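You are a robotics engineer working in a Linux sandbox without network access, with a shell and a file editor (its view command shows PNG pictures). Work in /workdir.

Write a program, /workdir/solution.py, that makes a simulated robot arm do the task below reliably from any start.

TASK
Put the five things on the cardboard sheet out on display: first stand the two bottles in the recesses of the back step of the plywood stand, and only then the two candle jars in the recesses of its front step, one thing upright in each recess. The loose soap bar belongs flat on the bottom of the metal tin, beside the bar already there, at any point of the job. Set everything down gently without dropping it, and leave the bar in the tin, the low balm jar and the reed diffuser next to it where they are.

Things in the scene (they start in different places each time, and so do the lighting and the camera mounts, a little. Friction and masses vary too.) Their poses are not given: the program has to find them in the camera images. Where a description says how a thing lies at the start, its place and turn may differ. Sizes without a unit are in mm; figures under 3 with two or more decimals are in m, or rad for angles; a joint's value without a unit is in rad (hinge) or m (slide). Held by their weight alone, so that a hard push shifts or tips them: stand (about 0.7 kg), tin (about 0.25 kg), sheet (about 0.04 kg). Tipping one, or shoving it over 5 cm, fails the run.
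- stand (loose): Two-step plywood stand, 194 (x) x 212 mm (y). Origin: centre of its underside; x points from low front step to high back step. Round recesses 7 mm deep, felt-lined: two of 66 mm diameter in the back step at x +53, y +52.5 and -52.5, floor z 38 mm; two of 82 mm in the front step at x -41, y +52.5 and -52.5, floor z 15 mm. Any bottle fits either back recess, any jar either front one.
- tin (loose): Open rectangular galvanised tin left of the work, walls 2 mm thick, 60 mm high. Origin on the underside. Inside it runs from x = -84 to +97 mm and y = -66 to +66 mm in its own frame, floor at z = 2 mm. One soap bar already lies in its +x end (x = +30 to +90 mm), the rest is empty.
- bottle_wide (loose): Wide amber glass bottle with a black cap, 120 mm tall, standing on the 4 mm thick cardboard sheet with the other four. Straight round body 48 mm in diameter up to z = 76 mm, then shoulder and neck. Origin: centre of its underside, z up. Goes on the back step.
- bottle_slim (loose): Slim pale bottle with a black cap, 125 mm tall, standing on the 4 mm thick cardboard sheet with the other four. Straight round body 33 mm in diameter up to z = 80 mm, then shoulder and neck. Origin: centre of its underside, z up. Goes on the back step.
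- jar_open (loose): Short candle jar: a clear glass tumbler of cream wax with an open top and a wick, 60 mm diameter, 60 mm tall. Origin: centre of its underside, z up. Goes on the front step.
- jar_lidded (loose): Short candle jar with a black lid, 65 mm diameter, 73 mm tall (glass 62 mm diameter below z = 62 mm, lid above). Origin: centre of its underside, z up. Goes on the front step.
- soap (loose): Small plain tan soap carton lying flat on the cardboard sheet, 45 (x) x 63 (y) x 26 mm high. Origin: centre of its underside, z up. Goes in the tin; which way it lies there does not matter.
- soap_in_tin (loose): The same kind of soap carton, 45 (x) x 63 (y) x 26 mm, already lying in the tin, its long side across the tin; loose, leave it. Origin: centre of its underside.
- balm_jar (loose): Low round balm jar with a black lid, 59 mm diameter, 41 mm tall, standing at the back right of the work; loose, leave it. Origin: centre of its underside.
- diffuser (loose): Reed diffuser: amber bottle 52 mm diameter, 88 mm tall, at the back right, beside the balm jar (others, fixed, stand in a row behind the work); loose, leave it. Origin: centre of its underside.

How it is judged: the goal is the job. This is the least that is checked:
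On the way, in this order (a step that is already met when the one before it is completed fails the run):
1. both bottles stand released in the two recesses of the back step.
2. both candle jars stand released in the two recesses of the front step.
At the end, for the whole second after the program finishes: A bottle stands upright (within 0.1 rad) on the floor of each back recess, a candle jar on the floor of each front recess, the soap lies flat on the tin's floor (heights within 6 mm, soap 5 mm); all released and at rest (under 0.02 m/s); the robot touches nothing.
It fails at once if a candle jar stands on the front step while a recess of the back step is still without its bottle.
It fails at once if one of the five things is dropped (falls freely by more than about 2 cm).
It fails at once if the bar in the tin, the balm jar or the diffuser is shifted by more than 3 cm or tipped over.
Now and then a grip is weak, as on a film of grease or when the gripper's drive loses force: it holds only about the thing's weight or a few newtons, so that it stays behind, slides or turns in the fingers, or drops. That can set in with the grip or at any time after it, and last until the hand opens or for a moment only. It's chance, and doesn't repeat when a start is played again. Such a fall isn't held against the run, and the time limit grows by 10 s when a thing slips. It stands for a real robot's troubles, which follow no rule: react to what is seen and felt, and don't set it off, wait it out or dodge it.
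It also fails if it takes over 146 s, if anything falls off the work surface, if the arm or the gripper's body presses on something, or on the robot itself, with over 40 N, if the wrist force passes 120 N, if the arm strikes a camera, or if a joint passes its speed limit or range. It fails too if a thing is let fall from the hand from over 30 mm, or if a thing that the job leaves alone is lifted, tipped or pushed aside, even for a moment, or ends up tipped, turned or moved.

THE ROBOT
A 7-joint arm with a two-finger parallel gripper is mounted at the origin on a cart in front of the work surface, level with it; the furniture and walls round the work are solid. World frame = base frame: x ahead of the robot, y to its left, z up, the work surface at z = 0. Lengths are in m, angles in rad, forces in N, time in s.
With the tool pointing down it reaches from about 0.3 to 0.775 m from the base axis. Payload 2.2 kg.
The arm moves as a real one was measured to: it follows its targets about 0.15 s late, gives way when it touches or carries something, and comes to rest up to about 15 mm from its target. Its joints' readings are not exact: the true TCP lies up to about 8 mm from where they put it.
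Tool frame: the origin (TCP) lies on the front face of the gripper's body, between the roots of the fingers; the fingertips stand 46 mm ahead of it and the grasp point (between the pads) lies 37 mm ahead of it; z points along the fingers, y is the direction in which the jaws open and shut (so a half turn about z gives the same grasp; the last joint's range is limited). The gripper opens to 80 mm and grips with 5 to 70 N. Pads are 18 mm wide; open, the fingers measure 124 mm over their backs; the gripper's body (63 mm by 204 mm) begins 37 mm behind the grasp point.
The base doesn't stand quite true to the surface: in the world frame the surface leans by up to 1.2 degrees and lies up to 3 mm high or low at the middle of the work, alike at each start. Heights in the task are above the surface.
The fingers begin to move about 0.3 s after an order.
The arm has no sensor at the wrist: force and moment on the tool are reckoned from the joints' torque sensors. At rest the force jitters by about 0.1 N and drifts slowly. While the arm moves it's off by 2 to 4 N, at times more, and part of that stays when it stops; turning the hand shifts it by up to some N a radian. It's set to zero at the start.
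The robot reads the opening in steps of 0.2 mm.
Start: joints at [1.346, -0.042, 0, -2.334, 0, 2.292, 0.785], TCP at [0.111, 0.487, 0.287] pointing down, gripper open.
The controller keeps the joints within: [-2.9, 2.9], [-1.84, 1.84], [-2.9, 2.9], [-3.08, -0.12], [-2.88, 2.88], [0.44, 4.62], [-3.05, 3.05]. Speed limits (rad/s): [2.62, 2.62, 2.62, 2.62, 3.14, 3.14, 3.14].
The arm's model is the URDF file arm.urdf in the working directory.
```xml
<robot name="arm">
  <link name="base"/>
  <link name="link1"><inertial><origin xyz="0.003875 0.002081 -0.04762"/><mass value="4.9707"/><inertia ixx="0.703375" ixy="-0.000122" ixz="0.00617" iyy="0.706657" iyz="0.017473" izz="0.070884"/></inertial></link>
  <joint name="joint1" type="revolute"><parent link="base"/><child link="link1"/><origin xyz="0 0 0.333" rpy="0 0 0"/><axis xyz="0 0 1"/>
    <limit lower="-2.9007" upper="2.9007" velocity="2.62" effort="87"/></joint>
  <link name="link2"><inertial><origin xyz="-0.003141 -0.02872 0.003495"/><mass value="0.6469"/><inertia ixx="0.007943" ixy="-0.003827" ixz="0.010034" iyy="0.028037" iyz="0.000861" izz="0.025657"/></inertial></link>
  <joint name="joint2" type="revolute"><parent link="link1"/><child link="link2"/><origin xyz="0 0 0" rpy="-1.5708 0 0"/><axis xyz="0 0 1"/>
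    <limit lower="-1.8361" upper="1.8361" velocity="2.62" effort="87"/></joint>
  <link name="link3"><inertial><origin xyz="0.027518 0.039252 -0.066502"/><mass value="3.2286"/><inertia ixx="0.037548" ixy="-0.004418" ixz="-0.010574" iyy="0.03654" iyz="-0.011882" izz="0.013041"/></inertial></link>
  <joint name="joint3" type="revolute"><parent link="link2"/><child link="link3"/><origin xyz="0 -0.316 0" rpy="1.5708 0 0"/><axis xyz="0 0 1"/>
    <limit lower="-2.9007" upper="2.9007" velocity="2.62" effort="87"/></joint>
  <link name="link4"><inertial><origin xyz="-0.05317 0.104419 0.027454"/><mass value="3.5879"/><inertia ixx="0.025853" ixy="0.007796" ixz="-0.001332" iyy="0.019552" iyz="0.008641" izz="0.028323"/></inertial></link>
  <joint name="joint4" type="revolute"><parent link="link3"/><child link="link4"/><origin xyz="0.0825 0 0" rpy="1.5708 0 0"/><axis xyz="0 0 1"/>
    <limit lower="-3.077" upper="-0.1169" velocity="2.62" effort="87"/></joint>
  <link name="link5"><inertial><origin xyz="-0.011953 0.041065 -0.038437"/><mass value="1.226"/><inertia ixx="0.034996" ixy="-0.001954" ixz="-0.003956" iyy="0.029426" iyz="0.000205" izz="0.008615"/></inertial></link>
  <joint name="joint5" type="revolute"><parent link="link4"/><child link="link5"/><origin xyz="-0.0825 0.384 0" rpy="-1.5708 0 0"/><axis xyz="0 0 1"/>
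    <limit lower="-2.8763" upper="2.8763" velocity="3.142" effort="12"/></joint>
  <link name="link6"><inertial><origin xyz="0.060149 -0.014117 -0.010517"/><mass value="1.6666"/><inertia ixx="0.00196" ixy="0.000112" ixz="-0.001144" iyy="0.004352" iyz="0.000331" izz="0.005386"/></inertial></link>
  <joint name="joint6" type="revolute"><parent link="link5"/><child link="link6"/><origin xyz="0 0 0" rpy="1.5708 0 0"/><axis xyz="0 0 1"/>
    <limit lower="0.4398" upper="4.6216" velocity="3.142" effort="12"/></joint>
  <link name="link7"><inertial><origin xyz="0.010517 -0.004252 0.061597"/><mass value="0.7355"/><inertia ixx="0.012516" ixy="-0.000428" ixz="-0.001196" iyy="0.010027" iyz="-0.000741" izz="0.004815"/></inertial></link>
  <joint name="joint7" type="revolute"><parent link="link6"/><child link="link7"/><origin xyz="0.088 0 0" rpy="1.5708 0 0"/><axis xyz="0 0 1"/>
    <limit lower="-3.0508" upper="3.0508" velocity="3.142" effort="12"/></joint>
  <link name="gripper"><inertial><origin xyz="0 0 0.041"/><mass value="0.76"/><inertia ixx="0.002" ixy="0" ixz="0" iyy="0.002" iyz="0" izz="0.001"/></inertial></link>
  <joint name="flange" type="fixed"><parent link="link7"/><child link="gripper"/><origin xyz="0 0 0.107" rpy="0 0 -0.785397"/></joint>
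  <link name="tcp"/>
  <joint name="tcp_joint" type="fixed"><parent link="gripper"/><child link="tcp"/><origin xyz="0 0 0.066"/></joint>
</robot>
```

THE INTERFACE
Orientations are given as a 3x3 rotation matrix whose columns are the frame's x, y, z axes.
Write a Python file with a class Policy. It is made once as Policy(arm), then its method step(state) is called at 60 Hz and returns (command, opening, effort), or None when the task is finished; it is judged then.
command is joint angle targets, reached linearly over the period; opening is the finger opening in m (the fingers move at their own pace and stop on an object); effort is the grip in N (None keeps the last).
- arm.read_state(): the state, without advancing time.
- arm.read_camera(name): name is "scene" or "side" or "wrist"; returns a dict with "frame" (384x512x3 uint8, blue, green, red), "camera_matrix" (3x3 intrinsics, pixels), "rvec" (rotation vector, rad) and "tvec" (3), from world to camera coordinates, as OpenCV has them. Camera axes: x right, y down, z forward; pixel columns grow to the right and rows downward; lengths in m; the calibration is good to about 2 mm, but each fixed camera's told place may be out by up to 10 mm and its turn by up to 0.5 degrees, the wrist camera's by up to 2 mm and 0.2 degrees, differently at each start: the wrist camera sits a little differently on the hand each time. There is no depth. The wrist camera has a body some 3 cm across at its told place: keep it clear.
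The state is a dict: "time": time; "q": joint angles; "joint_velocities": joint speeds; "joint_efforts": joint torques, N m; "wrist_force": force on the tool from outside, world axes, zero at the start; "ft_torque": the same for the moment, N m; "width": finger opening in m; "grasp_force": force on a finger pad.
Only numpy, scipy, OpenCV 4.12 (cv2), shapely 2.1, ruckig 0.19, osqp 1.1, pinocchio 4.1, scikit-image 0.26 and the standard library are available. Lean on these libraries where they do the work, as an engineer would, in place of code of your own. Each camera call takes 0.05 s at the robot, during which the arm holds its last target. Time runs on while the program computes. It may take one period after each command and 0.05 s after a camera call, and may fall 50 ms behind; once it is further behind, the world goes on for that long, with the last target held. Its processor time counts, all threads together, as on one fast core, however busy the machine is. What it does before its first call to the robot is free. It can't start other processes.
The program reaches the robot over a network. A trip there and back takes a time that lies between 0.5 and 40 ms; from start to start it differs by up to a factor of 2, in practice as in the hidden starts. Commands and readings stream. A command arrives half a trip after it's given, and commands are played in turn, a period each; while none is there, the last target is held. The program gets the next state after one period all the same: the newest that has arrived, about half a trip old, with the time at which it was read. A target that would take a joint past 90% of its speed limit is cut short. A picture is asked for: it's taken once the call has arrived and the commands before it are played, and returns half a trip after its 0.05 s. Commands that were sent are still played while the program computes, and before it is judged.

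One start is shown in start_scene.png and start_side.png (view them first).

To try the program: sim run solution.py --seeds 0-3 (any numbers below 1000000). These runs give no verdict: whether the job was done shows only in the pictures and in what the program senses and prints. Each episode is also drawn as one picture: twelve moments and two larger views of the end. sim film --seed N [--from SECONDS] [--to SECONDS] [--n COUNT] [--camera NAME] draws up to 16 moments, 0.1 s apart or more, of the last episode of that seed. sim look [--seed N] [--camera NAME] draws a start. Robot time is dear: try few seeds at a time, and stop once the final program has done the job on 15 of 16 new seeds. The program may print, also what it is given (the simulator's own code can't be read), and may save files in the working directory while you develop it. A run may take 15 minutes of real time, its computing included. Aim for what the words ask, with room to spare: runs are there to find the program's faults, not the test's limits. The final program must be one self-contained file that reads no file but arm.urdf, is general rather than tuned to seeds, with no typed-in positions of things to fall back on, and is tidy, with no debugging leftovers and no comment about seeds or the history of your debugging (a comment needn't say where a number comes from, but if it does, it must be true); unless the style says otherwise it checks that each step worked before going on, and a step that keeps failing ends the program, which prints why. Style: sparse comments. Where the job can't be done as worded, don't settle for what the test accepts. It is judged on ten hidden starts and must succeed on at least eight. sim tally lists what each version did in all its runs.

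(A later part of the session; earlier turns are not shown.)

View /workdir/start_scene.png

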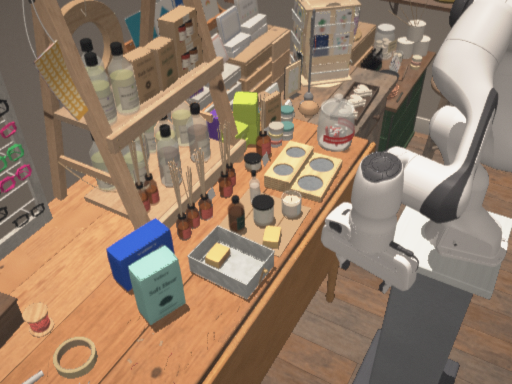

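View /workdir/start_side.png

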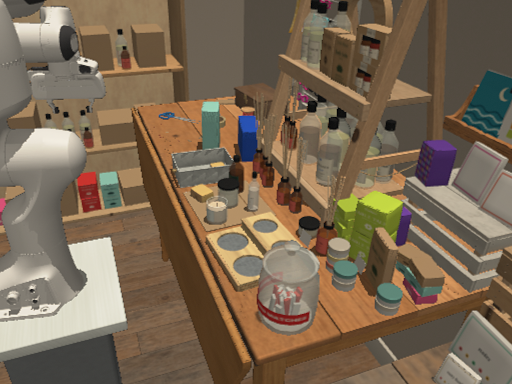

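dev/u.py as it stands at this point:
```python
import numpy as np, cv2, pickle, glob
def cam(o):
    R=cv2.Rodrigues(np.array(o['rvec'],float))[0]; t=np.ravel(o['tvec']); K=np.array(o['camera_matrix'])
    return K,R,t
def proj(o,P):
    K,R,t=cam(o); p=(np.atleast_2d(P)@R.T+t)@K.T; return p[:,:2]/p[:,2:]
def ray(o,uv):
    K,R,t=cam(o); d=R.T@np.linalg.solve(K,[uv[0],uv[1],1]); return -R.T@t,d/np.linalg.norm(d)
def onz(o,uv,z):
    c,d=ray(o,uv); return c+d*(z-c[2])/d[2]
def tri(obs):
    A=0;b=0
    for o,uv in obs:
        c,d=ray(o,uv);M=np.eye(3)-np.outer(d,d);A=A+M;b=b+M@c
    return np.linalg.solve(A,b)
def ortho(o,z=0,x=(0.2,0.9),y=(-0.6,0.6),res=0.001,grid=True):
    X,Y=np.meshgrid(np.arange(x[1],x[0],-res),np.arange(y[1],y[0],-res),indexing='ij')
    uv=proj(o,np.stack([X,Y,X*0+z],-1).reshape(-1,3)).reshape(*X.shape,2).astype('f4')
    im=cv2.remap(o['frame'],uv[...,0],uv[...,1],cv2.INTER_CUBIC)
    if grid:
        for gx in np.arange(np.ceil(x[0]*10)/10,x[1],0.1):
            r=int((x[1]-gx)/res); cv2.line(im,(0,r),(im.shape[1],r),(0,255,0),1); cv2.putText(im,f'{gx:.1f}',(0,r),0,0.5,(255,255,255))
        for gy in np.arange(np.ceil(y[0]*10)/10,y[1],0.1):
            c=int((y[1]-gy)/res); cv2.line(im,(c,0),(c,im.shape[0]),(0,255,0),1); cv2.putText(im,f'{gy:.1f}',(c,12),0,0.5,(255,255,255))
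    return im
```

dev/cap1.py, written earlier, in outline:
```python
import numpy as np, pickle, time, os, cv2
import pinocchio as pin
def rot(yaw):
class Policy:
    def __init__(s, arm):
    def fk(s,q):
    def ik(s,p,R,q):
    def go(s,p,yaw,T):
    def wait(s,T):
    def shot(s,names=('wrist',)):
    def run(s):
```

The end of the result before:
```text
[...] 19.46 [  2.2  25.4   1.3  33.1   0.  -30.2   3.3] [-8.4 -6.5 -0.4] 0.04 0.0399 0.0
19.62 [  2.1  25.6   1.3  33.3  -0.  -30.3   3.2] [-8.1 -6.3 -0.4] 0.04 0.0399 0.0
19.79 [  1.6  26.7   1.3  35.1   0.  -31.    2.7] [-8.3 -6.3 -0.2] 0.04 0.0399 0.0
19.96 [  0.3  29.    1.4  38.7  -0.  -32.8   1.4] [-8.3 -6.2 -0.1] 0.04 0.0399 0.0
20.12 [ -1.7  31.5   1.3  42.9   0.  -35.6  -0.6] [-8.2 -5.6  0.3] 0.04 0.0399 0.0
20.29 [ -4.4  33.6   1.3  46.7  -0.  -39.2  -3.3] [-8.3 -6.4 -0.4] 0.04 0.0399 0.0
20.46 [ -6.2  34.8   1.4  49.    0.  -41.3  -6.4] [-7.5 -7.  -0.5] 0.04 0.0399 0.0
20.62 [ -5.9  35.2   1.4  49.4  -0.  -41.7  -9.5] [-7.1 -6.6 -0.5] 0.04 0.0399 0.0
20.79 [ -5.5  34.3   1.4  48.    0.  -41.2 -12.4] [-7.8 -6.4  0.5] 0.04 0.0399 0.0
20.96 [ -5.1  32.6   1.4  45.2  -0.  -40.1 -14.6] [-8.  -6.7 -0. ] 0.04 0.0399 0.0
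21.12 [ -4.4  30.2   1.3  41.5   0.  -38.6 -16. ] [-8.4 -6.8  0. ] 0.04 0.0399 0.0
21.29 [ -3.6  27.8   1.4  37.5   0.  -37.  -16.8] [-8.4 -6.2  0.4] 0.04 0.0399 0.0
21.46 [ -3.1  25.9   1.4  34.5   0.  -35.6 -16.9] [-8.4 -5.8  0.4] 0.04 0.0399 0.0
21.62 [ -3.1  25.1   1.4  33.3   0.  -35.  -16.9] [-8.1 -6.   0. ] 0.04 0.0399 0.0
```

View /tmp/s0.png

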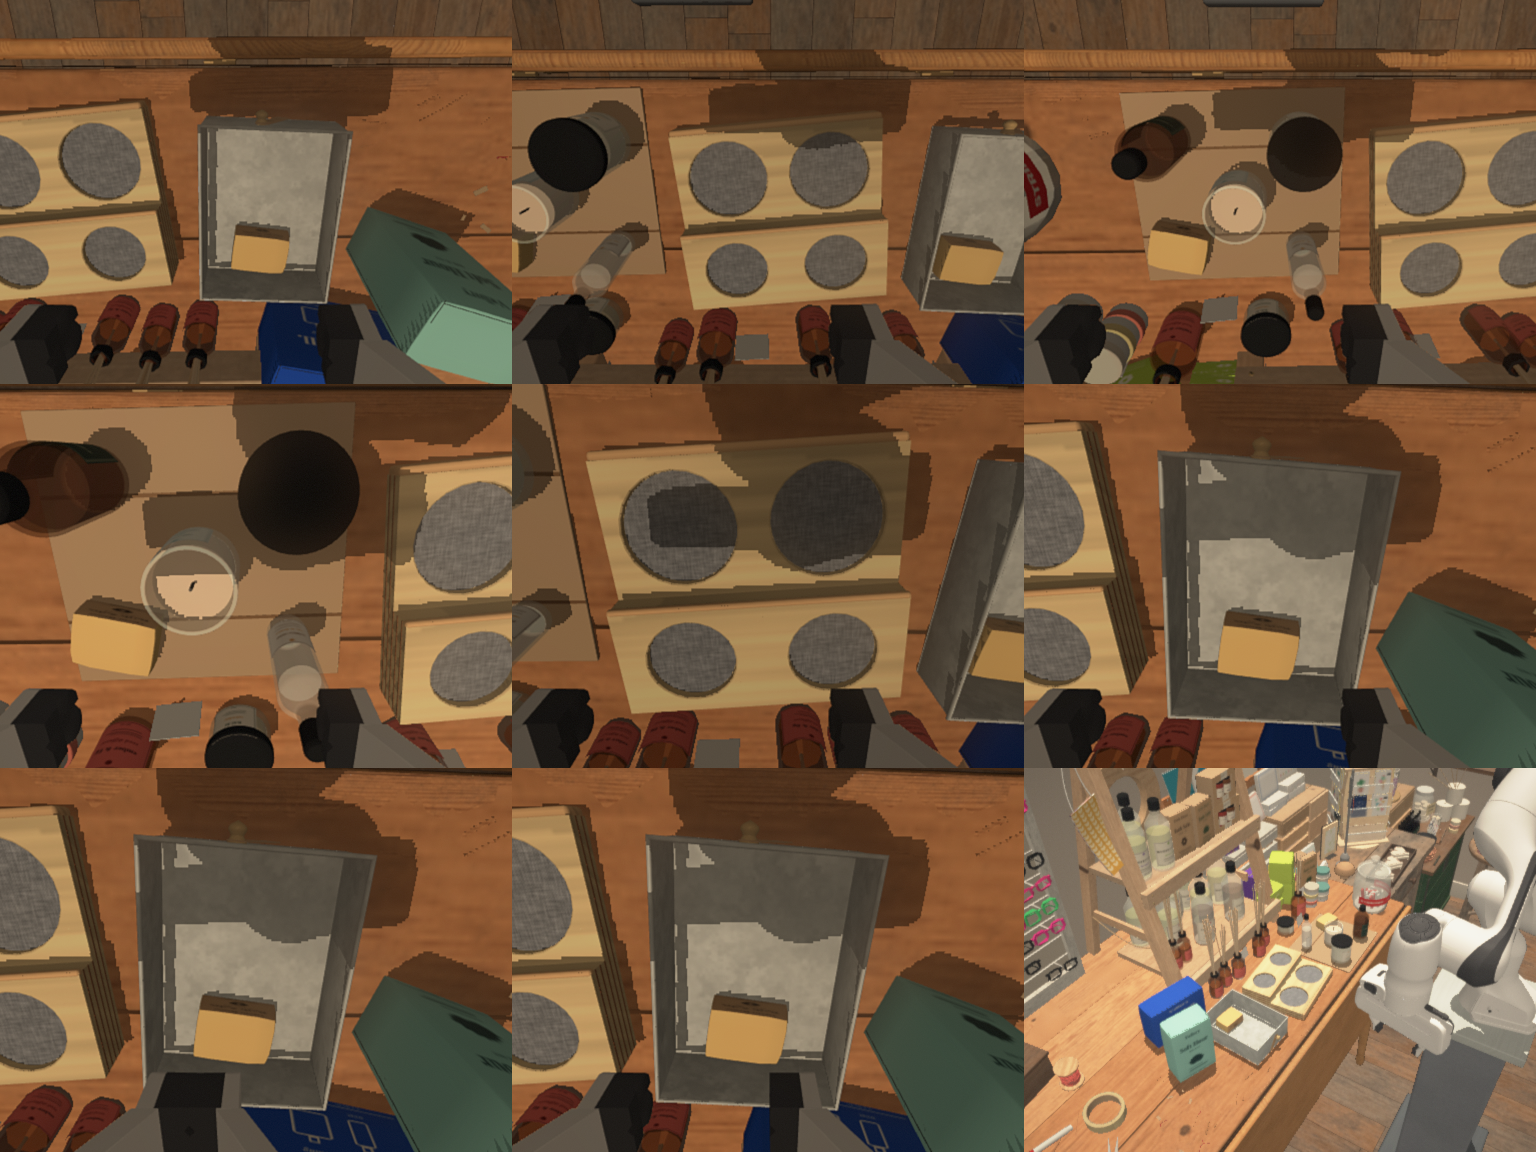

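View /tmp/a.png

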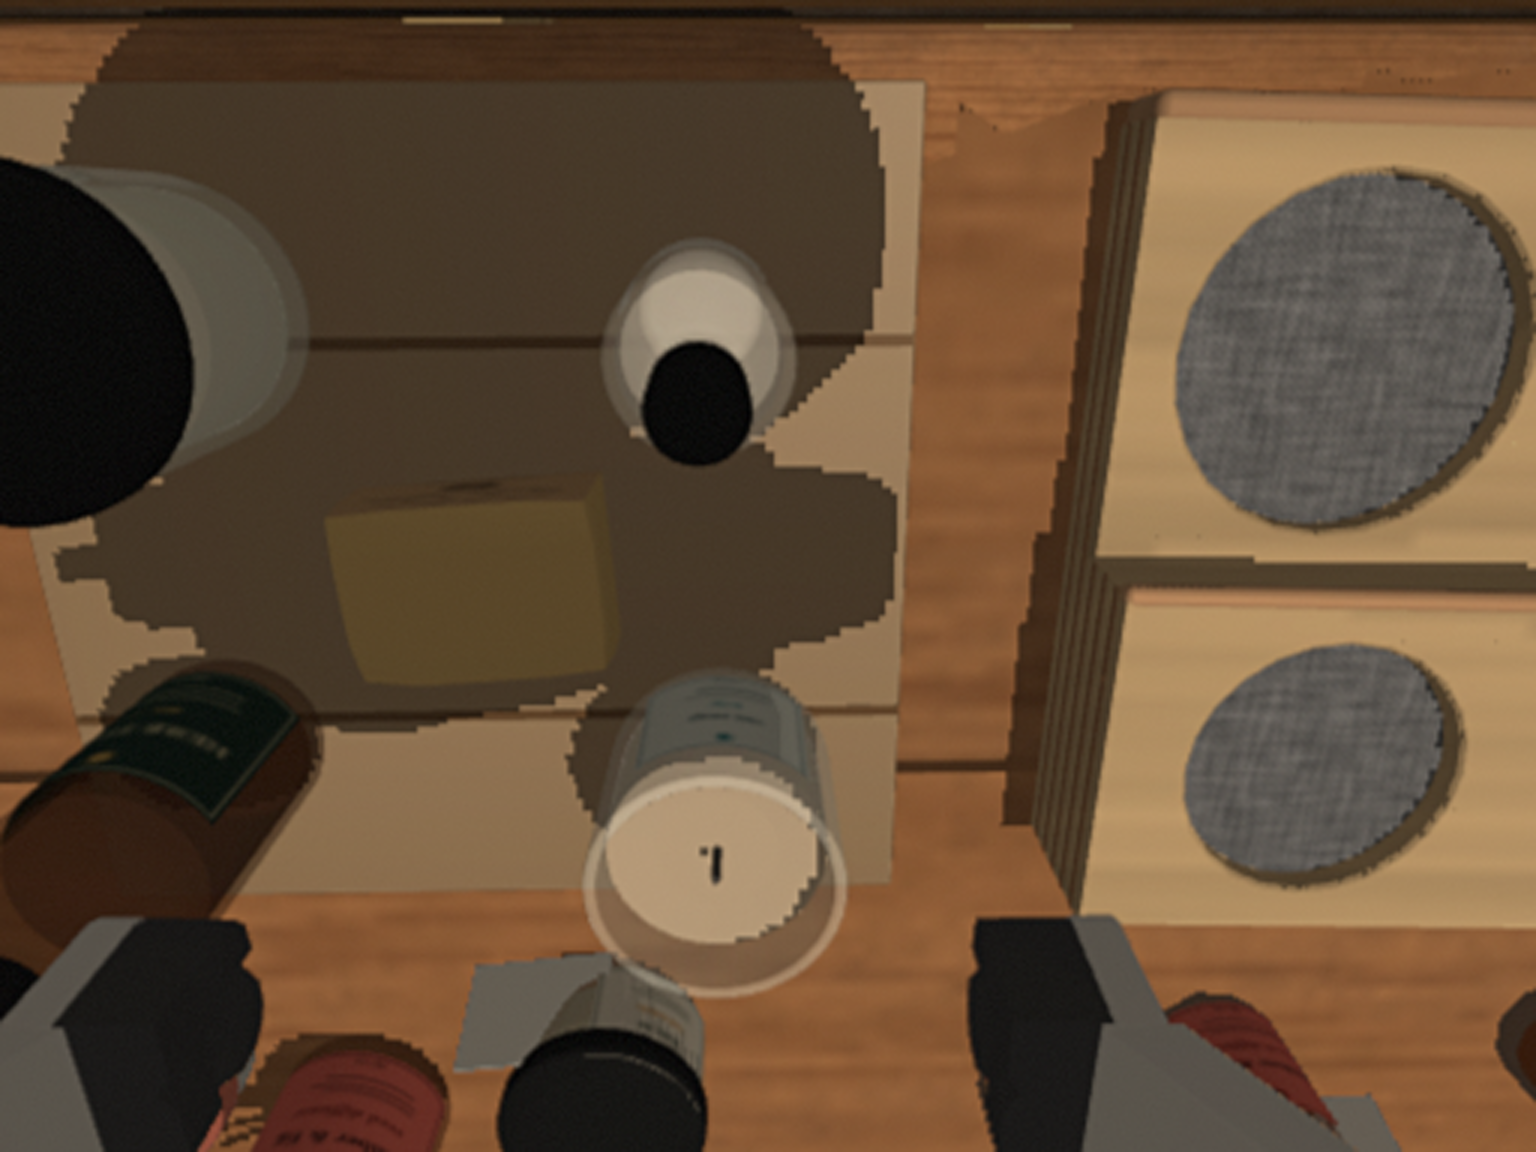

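```bash
cd /workdir; cat > dev/ident.py <<'E'
import sys; sys.path.insert(0,'dev')
from u import *
import pinocchio as pin
from scipy.signal import savgol_filter
np.set_printoptions(linewidth=200,suppress=True,precision=3)
m=pin.buildModelFromUrdf('arm.urdf'); d=m.createData(); f=m.getFrameId('gripper')
sh,log=pickle.load(open(sorted(glob.glob('data/c1*'))[0],'rb'))
t=np.array([l[0]['time'] for l in log]); q=np.array([l[0]['q'] for l in log]); qc=np.array([l[1] for l in log]); tau=np.array([l[0]['joint_efforts'] for l in log]); v=np.array([l[0]['joint_velocities'] for l in log])
a=savgol_filter(v,9,2,deriv=1,delta=1/60,axis=0)
for fn in ('gripper','tcp'):
 f=m.getFrameId(fn)
 for lag in (1,2,3,4,5):
  A=[];b=[]
  Kq=np.array([40,30,50,25,35,25,10.]);Kd=np.array([4,6,5,5,3,2,1.])
  for i in range(10,len(t)-5):
    J=pin.computeFrameJacobian(m,d,q[i],f,pin.LOCAL_WORLD_ALIGNED); e=qc[i-lag]-q[i]
    dyn=pin.crba(m,d,q[i])@a[i]
    for j in (0,1,3,5,6):
      if abs(v[i,j])<.02: continue
      I=np.eye(7)[j]
      A.append(np.r_[J[:3,j]@J[:3]@e,J[3:,j]@J[3:]@e,-J[:3,j]@J[:3]@v[i],-J[3:,j]@J[3:]@v[i],-I*np.sign(v[i,j]),-I,-I*v[i,j]])
      b.append(dyn[j]-Kq[j]*e[j]+Kd[j]*v[i,j])
  A=np.array(A);b=np.array(b);x=np.linalg.lstsq(A,b,rcond=None)[0]
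  print(fn,lag,np.std(A@x-b).round(3),x[:4],x[4:11],x[11:18],x[18:])
g=np.array([pin.computeGeneralizedGravity(m,d,x).copy() for x in q])
print((tau-g)[::60])
E
python3 dev/ident.py
python3 -c "
import sys; sys.path.insert(0,'dev')
from u import *
fs=sorted(glob.glob('data/c1*'))
rows=[]
for f in fs:
  sh,log=pickle.load(open(f,'rb'))
  for i in (4,6):
    im=sh[i]['frame']; h=cv2.cvtColor(im,cv2.COLOR_BGR2HSV)
    rows.append(np.hstack([im,cv2.applyColorMap(np.clip(h[...,0].astype(int)*7,0,255).astype('u1'),cv2.COLORMAP_JET),cv2.applyColorMap(h[...,1],cv2.COLORMAP_JET)]))
cv2.imwrite('/tmp/z.png',np.vstack(rows))
"
```

View /tmp/z.png

```text
gripper 1 0.361 [200.653   3.059  24.073   0.508] [ 1.034  0.861 -0.     0.605 -0.     0.961  0.161] [ 0.025 -0.62   0.     0.172 -0.    -0.002 -0.033] [ 2.059 -0.225  0.     0.994  0.     1.465  1.014]
gripper 2 0.314 [257.629   5.125  27.155   0.832] [ 1.003  0.912 -0.     0.613  0.     0.979  0.201] [ 0.016 -0.749  0.     0.253  0.     0.032 -0.024] [ 1.77  -0.259  0.     0.808  0.     1.167  0.877]
gripper 3 0.267 [325.125   7.466  29.555   1.132] [ 0.968  0.973 -0.     0.624 -0.     1.001  0.248] [ 0.008 -0.897  0.     0.347 -0.     0.071 -0.015] [ 1.504 -0.243  0.     0.634  0.     0.854  0.74 ]
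gripper 4 0.222 [403.628   9.917  30.895   1.372] [0.928 1.039 0.    0.64  0.    1.02  0.297] [ 0.    -1.062 -0.     0.453  0.     0.114 -0.007] [ 1.246 -0.176  0.     0.475  0.     0.533  0.602]
gripper 5 0.186 [492.104  12.221  30.681   1.512] [ 0.884  1.104  0.     0.664 -0.     1.03   0.343] [-0.008 -1.239 -0.     0.566  0.     0.159 -0.001] [ 0.976 -0.064  0.     0.326  0.     0.211  0.459]
tcp 1 0.374 [195.77    2.756  23.752   0.475] [ 1.01   0.802 -0.     0.588 -0.     0.925  0.16 ] [ 0.011 -0.604 -0.     0.204  0.     0.06  -0.032] [ 2.017 -0.515  0.     1.038  0.     1.761  0.99 ]
tcp 2 0.331 [251.904   4.364  27.017   0.726] [ 0.979  0.834  0.     0.596 -0.     0.921  0.193] [-0.002 -0.724 -0.     0.29   0.     0.109 -0.024] [ 1.691 -0.663  0.     0.881  0.     1.552  0.846]
tcp 3 0.289 [317.876   5.897  29.681   0.91 ] [ 0.946  0.868 -0.     0.61   0.     0.91   0.223] [-0.016 -0.856 -0.     0.386  0.     0.163 -0.017] [ 1.363 -0.792  0.     0.745  0.     1.346  0.699]
tcp 4 0.252 [393.627   7.123  31.365   0.996] [ 0.913  0.899  0.     0.633 -0.     0.884  0.247] [-0.029 -0.999  0.     0.489 -0.     0.22  -0.012] [ 1.016 -0.902  0.     0.629  0.     1.151  0.549]
tcp 5 0.228 [477.259   7.854  31.525   0.972] [ 0.877  0.92   0.     0.666 -0.     0.84   0.26 ] [-0.042 -1.145 -0.     0.594  0.     0.278 -0.009] [ 0.634 -0.995  0.     0.524  0.     0.966  0.395]
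[[ 0.207 -0.197  0.231  0.339  0.005  0.039 -0.019]
 [-0.485  0.695 -0.389  0.6   -0.274 -1.238 -0.697]
 [-2.158 -1.078 -1.228  0.386 -0.654 -1.272 -0.906]
 [-4.3   -1.309 -2.93   0.56  -0.954 -1.307 -1.186]
 [-1.328 -1.587 -0.386 -0.384 -0.896  0.817 -1.097]
 [-6.253 -3.664 -5.227 -1.266 -1.358  0.633 -1.322]
 [-3.562 -2.542 -2.355  0.424 -1.042  1.378 -1.088]
 [-3.543  2.015 -2.288 -0.117 -0.983  1.178 -1.092]
 [-3.394 -1.552 -2.241  1.094 -0.767  0.964 -1.036]
 [-4.545 -0.435 -4.96   0.667 -0.317 -0.451 -0.186]
 [-2.088 -0.779 -3.402  1.032 -0.435 -0.844 -0.162]
 [-3.245 -1.54  -4.089 -0.363 -0.461 -1.331 -0.081]
 [-2.306 -1.115 -3.235  0.661 -0.482 -1.169 -0.126]
 [-2.396 -0.916 -3.31   0.494 -0.516 -1.195 -0.141]
 [-2.472 -1.021 -3.393  0.529 -0.528 -1.202 -0.153]
 [-2.409 -0.079 -3.354 -0.169 -0.569 -0.897 -0.177]
 [-2.828  0.538 -3.809 -0.287 -0.689  0.043 -0.207]
 [-3.422  0.276 -4.165 -0.67  -0.702 -0.017 -0.268]
 [-3.497 -2.448 -3.422 -2.017 -0.793  0.162 -0.708]
 [-3.032 -2.826 -2.928 -1.738 -0.667  0.342 -0.654]
 [-0.907 -2.388 -1.129 -2.053 -0.514  0.468 -0.35 ]]
```

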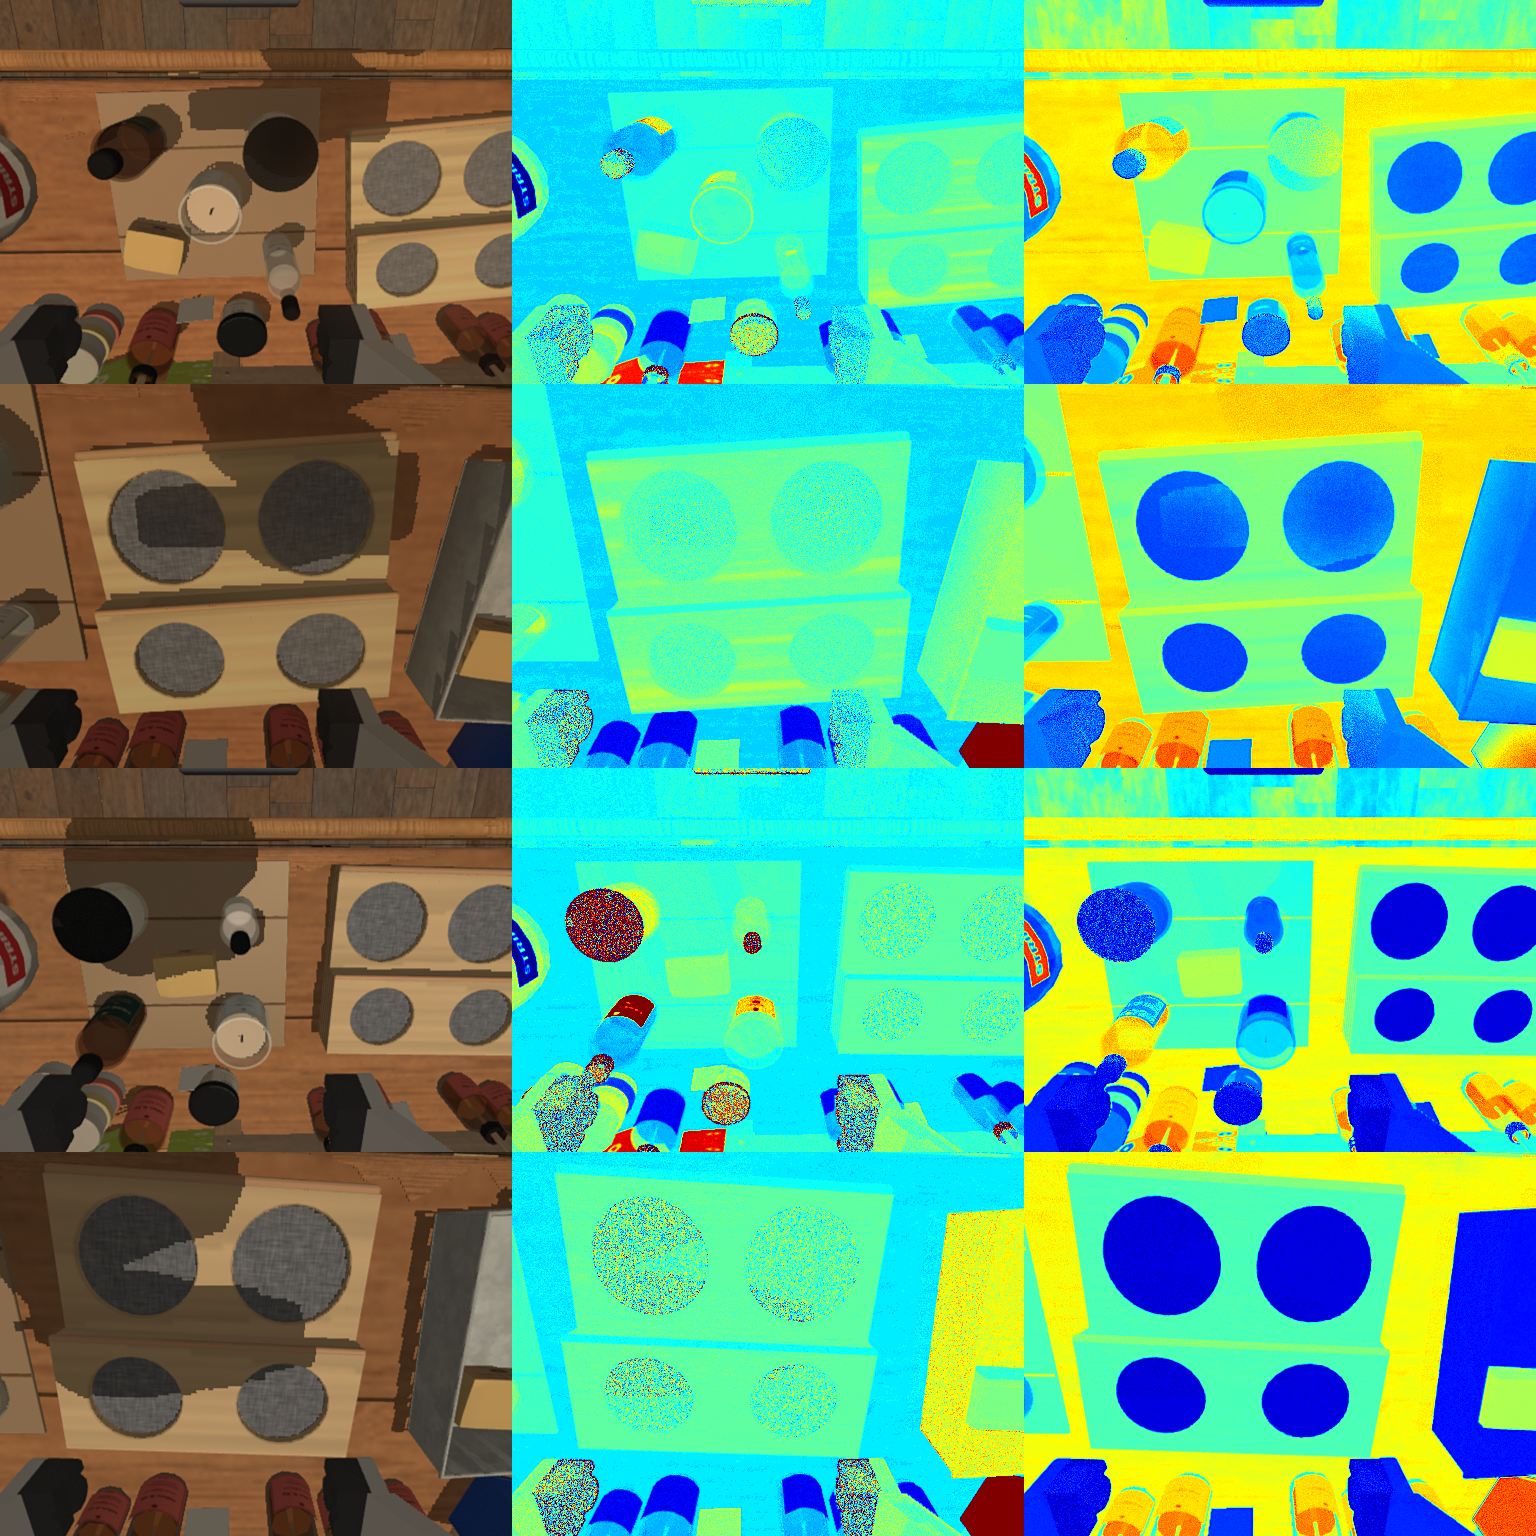

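```bash
cd /workdir; cat > dev/ident2.py <<'E'
import sys; sys.path.insert(0,'dev')
from u import *
import pinocchio as pin
from scipy.optimize import least_squares
np.set_printoptions(linewidth=200,suppress=True,precision=3)
m=pin.buildModelFromUrdf('arm.urdf'); d=m.createData(); f=m.getFrameId('gripper')
Kq=np.array([40,30,50,25,35,25,10.]);Kd=np.array([4,6,5,5,3,2,1.])
class Sim:
    def __init__(s,x,q): s.x=x; s.q=q.copy(); s.v=np.zeros(7); s.hist=[q.copy()]*12
    def step(s,qc):
        x=s.x; s.hist=s.hist[1:]+[qc.copy()]
        J=pin.computeFrameJacobian(m,d,s.q,f,pin.LOCAL_WORLD_ALIGNED)
        K=np.diag(Kq)*x[19]+J.T@np.diag([x[0]]*3+[x[1]]*3)@J; D=np.diag(Kd)*x[20]+J.T@np.diag([x[2]]*3+[x[3]]*3)@J
        M=pin.crba(m,d,s.q); M=np.triu(M)+np.triu(M,1).T+np.eye(7)*.1
        n=3;h=1/60/n
        for k in range(n):
            u=11-x[18]-1+(k+1)/n; i=int(u); c=s.hist[i]+(s.hist[min(i+1,11)]-s.hist[i])*(u-i)
            for it in range(3):
                vv=s.v if it==0 else v
                Df=np.abs(x[4:11])/np.sqrt(vv**2+2e-4**2*(1 if it else 100))
                v=np.linalg.solve(M+h*(D+np.diag(Df))+h*h*K,M@s.v+h*(K@(c-s.q)+x[11:18]))
            s.v=v; s.q=s.q+h*v
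        return s.q.copy()
if __name__=='__main__':
    sh,log=pickle.load(open(sorted(glob.glob('data/c1*'))[0],'rb'))
    t=np.array([l[0]['time'] for l in log]); q=np.array([l[0]['q'] for l in log]); qc=np.array([l[1] for l in log])
    def res(x):
        s=Sim(x,q[0]); return np.array([s.step(c) for c in qc[:-1]]).__sub__(q[1:])[::4].ravel()*1000
    x0=np.r_[750,15,37,2,1,1,.8,.7,.8,1,.4,0,-1.2,0,.5,0,0,0,2,1,1]
    free=[0,1,2,3,4,5,6,7,9,10,12,14,16,18,20]
    def r2(y): x=x0.copy(); x[free]=y; return res(x)
    print(np.std(res(x0)))
    r=least_squares(r2,x0[free],x_scale=np.abs(x0[free])+.1,diff_step=1e-2,max_nfev=15); x0[free]=r.x
    print(np.std(r.fun),x0.round(3).tolist())
E
time python3 dev/ident2.py; for s in 3 4 5 6 7 8 9 10 11 12 13 14; do sim look --seed $s --camera scene >/dev/null; done; python3 -c "
import cv2,numpy as np
ims=[cv2.resize(cv2.imread(f'pics/look_{i}.png')[80:330,100:380],None,fx=1.7,fy=1.7,interpolation=cv2.INTER_CUBIC) for i in range(5,17)]
cv2.imwrite('/tmp/z.png',np.vstack([np.hstack(ims[i:i+4]) for i in (0,4,8)]))"; ls pics
```

```text
13.148288874648966
2.0376931146742256 [691.484, 27.458, 25.42, 3.282, 1.124, 1.317, 0.907, 0.815, 0.8, 1.253, 0.83, 0.0, 1.497, 0.0, -0.789, 0.0, -0.231, 0.0, 5.234, 1.0, 1.065]
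film_2_0.png
film_2_1.png
film_4_0.png
film_4_1.png
look_1.png
look_10.png
look_11.png
look_12.png
look_13.png
look_14.png
look_15.png
look_16.png
look_2.png
look_3.png
look_4.png
look_5.png
look_6.png
look_7.png
look_8.png
look_9.png

real	0m54.018s
user	0m56.978s
sys	0m0.136s
```

View /tmp/z.png

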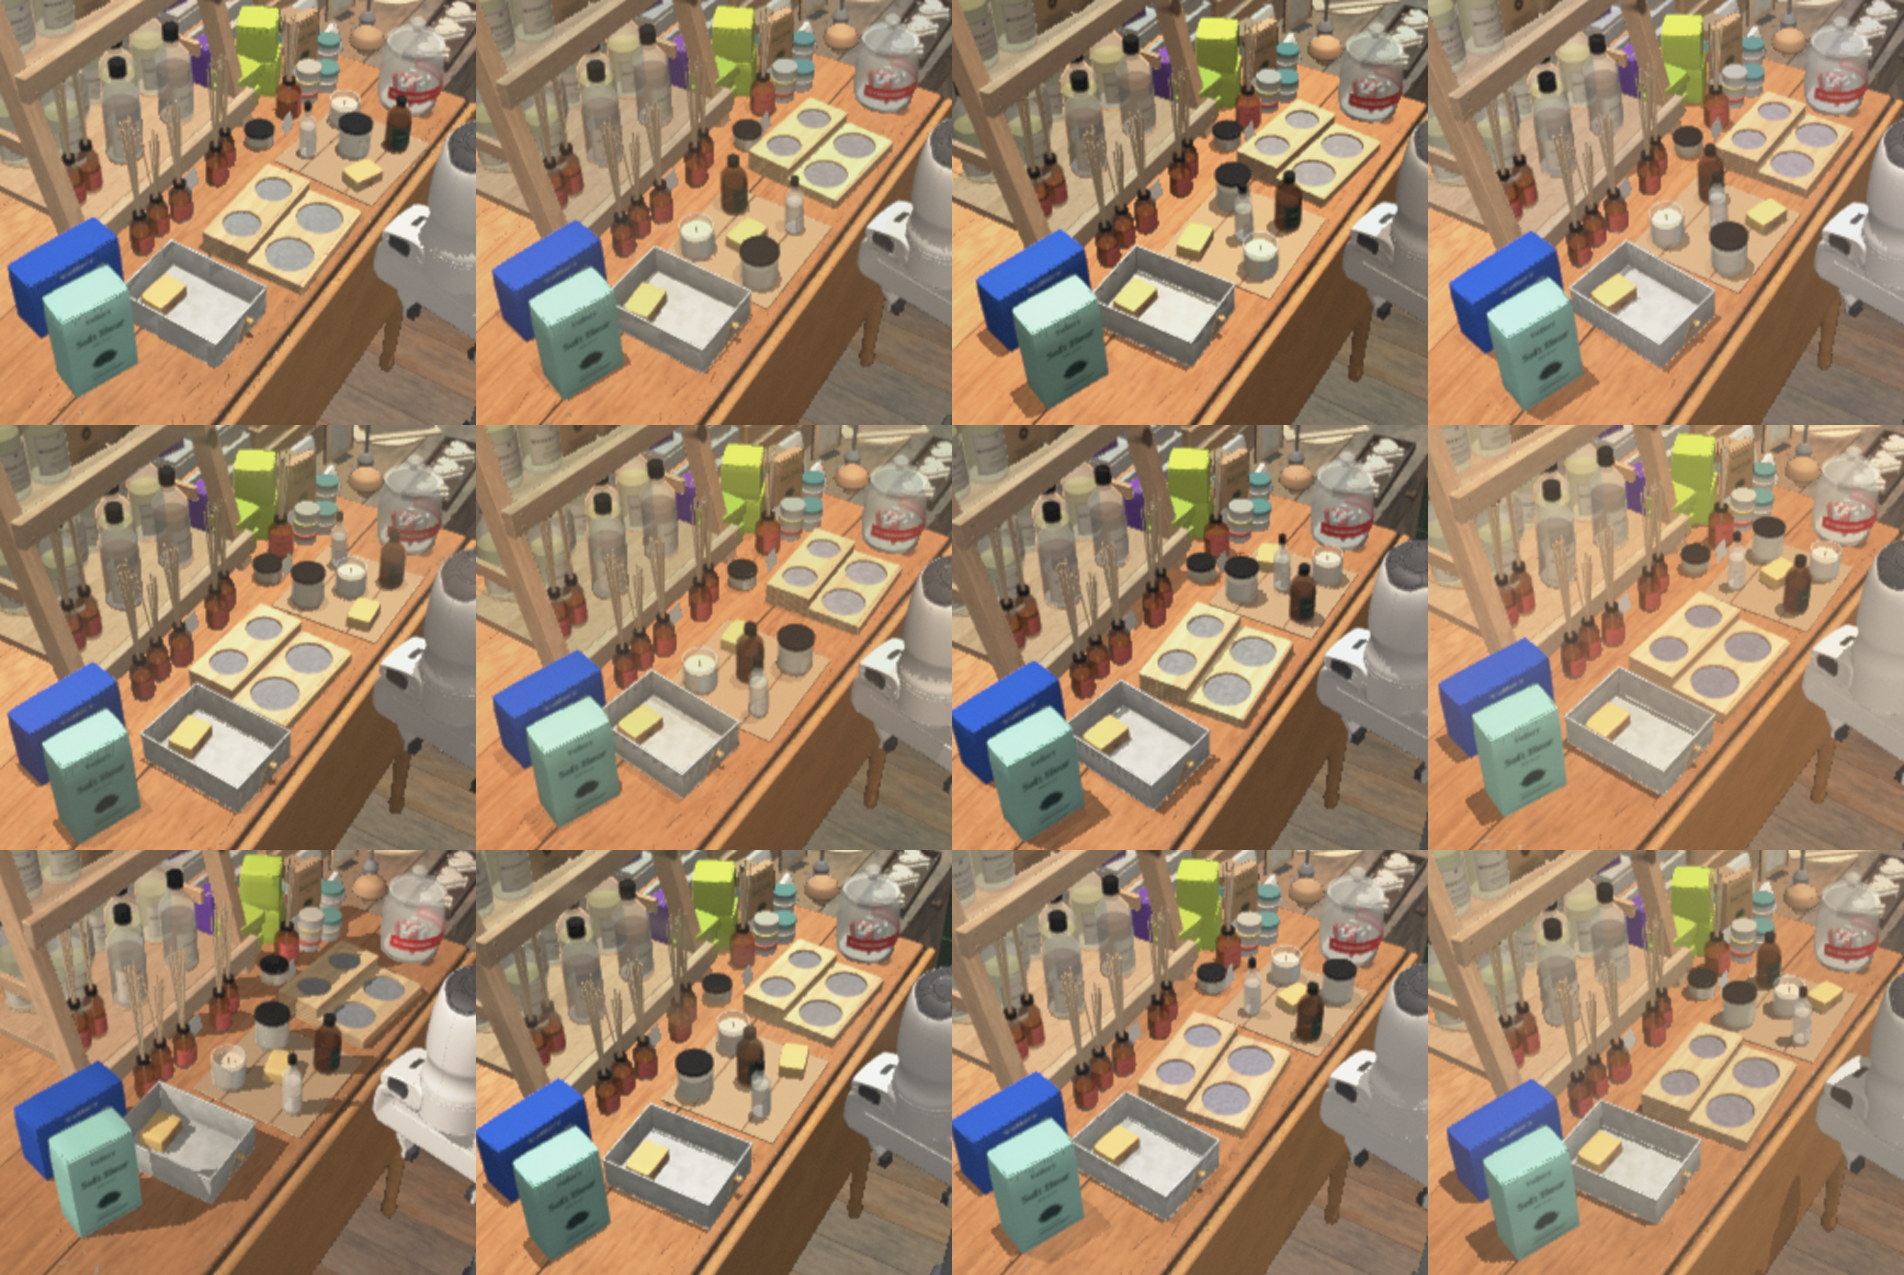

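```bash
cd /workdir; cat > dev/tune.py <<'E'
import sys; sys.path.insert(0,'dev')
from ident2 import *
from cap1 import Policy, rot
from collections import deque
X=np.array([691.484, 27.458, 25.42, 3.282, 1.124, 1.317, 0.907, 0.815, 0.8, 1.253, 0.83, 0.0, 1.497, 0.0, -0.789, 0.0, -0.231, 0.0, 5.234, 1.0, 1.065])
P=Policy(None)
def run(ff,ki,lag,kp=0,net=1):
    q=P.ik(np.array([.49,.2,.35]),rot(np.pi),np.array([.3,0,0,-2,0,2,-2.])); P.q=q;P.p=np.array([.49,.2,.35]);P.yaw=np.pi
    s=Sim(X,q); I=np.zeros(7); dr=np.zeros(7); H=deque([q]*40,40); meas=deque([q]*5,5); out=[];dev=[]
    for p,yaw,T in [((.5,0,.3),3.14,1.2),((.43,-.07,.22),3.4,1),((.432,-.072,.16),3.4,1),((.432,-.072,.145),3.4,.6),((.432,-.072,.22),3.4,.8),((.58,.2,.22),3.1,1.8),((.58,.2,.19),3.1,.7),((.58,.2,.18),3.1,.7)]:
        mx=0
        for g in (P.go(p,yaw,T),P.wait(.5)):
          for _ in g:
            dq=P.q-H[-1]; H.append(P.q)
            dr=np.clip(dr+dq/.003,-1,1)
            J=pin.computeFrameJacobian(m,d,P.q,f,pin.LOCAL_WORLD_ALIGNED)
            K=np.diag(Kq)+J.T@np.diag([700]*3+[25]*3)@J
            qm=meas[-1-net]; e=H[-1-lag]-qm
            sp=np.abs(H[-1]-H[-1-2*lag]).max()*30/lag
            I+=ki*e/60/(1+(sp/.25)**2)
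            u=P.q+I+kp*e+np.linalg.solve(K,ff*dr*np.array([1.1,1.3,.9,.8,.8,1.2,.8]))
            meas.append(s.step(u))
            mx=max(mx,np.linalg.norm(P.fk(s.q).translation[:2]-P.fk(H[-1-lag]).translation[:2]))
        Tm=P.fk(s.q); out.append(np.r_[(Tm.translation-P.p)*1000,np.linalg.norm(pin.log3(Tm.rotation@rot(yaw).T)[:2])*1000,mx*1000])
    return np.array(out)
for a in [(0,0,10),(0,3,10),(1,0,10),(1,2,11),(.9,3,11),(.9,3,13),(.9,4,12),(.9,2,12)]:
    o=run(*a); print(a,np.sqrt((o**2).mean(0)),np.abs(o).max(0))
print(run(.9,3,12))
E
python3 dev/tune.py
```

```text
(0, 0, 10) [ 2.969  2.023  2.138 21.428  6.52 ] [ 3.816  2.813  4.127 27.605  8.729]
(0, 3, 10) [1.907 1.139 1.238 5.699 7.69 ] [ 3.438  2.167  2.329 11.992 12.344]
(1, 0, 10) [1.186 1.374 4.526 3.863 5.649] [2.17  2.222 5.795 6.372 9.702]
(1, 2, 11) [1.723 0.671 2.371 6.259 8.324] [ 3.458  1.077  4.257 12.26  15.013]
(0.9, 3, 11) [2.334 0.92  2.003 7.593 9.153] [ 4.117  1.472  3.955 12.924 16.296]
(0.9, 3, 13) [ 2.143  1.26   1.782  5.783 12.797] [ 3.493  3.267  3.311 10.058 23.195]
(0.9, 4, 12) [ 2.449  1.241  1.171 10.736 11.51 ] [ 4.222  2.551  2.329 19.734 20.102]
(0.9, 2, 12) [ 1.427  0.664  2.062  4.869 10.215] [ 2.78   1.48   3.514  9.471 19.177]
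[[ 0.194  2.435 -1.024  1.81  19.147]
 [ 1.2   -0.455 -1.579  2.055  8.469]
 [ 1.436  0.594  0.956 11.305  5.784]
 [ 1.948 -0.965 -0.274  2.277  2.369]
 [-3.459 -0.066  2.788  8.657  5.108]
 [ 3.897  0.248 -3.718  2.926 19.329]
 [-2.388 -0.39   1.69  10.585  7.221]
 [ 0.654  0.842  0.014  2.576  2.167]]
```

```bash
cd /workdir; python3 - <<'E'
s=open('dev/tune.py').read()
s=s.replace("def run(ff,ki,lag,kp=0,net=1):","def run(ff,ki,lag,vf=1,v0=.1,kp=0,net=1):")
s=s.replace("(sp/.25)","(sp/v0)")
s=s.replace("ff*dr*np.array([1.1,1.3,.9,.8,.8,1.2,.8]))","ff*dr*np.array([1.1,1.3,.9,.8,.8,1.2,.8])+vf*(np.diag(Kd)+J.T@np.diag([25]*3+[3.2]*3)@J)@dq*60-np.array([0,1.3,0,-.7,0,-.2,0]))")
s=s[:s.index("for a in")]+'''
for a in [(1,0,6),(1,2,6),(.9,2,6),(.9,3,6),(.8,3,6),(.9,3,5),(.9,3,7),(.9,3,6,1,.3),(.9,3,6,1,.1,.3),(.9,3,6,1,.1,0,3)]:
    o=run(*a); print(a,np.sqrt((o**2).mean(0)),np.abs(o).max(0))
print(run(.9,3,6))
'''
open('dev/tune.py','w').write(s)
E
python3 dev/tune.py
```

```text
(1, 0, 6) [1.489 1.693 3.328 2.286 4.033] [3.009 2.848 5.786 3.978 6.844]
(1, 2, 6) [2.819 1.459 2.964 5.113 6.231] [4.516 3.239 6.097 9.874 9.165]
(0.9, 2, 6) [2.498 1.289 2.789 3.049 5.804] [3.973 2.722 6.02  5.494 9.134]
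(0.9, 3, 6) [1.956 1.541 1.704 5.899 6.6  ] [ 3.613  3.345  2.816 10.901 10.426]
(0.8, 3, 6) [1.79  1.367 1.584 3.825 6.196] [ 2.732  3.045  2.528  7.627 10.435]
(0.9, 3, 5) [1.967 1.517 1.58  6.488 7.049] [ 3.759  3.247  2.708 11.922 13.01 ]
(0.9, 3, 7) [1.97  1.536 1.859 5.333 7.382] [ 3.451  3.374  2.925 10.016 12.65 ]
(0.9, 3, 6, 1, 0.3) [ 2.473  0.834  0.891 12.911  8.559] [ 5.003  1.797  1.557 23.419 13.683]
(0.9, 3, 6, 1, 0.1, 0.3) [1.926 1.318 1.366 7.938 6.258] [ 3.336  3.033  2.322 17.006 10.103]
(0.9, 3, 6, 1, 0.1, 0, 3) [2.022 1.717 1.749 5.924 6.986] [ 3.613  3.651  3.057 11.371 10.875]
[[-0.142 -1.095 -1.783  1.703  7.724]
 [-0.762  2.005  1.538  1.096 10.426]
 [ 3.613 -1.24  -2.816  5.758  3.82 ]
 [-1.906  0.054  0.143  0.431  4.583]
 [-1.275  0.06   0.32  10.259  2.684]
 [ 2.266  3.345 -1.664  0.187  8.755]
 [-1.952 -0.991  2.405 10.901  7.529]
 [ 1.664 -0.264 -1.037  4.103  2.011]]
```

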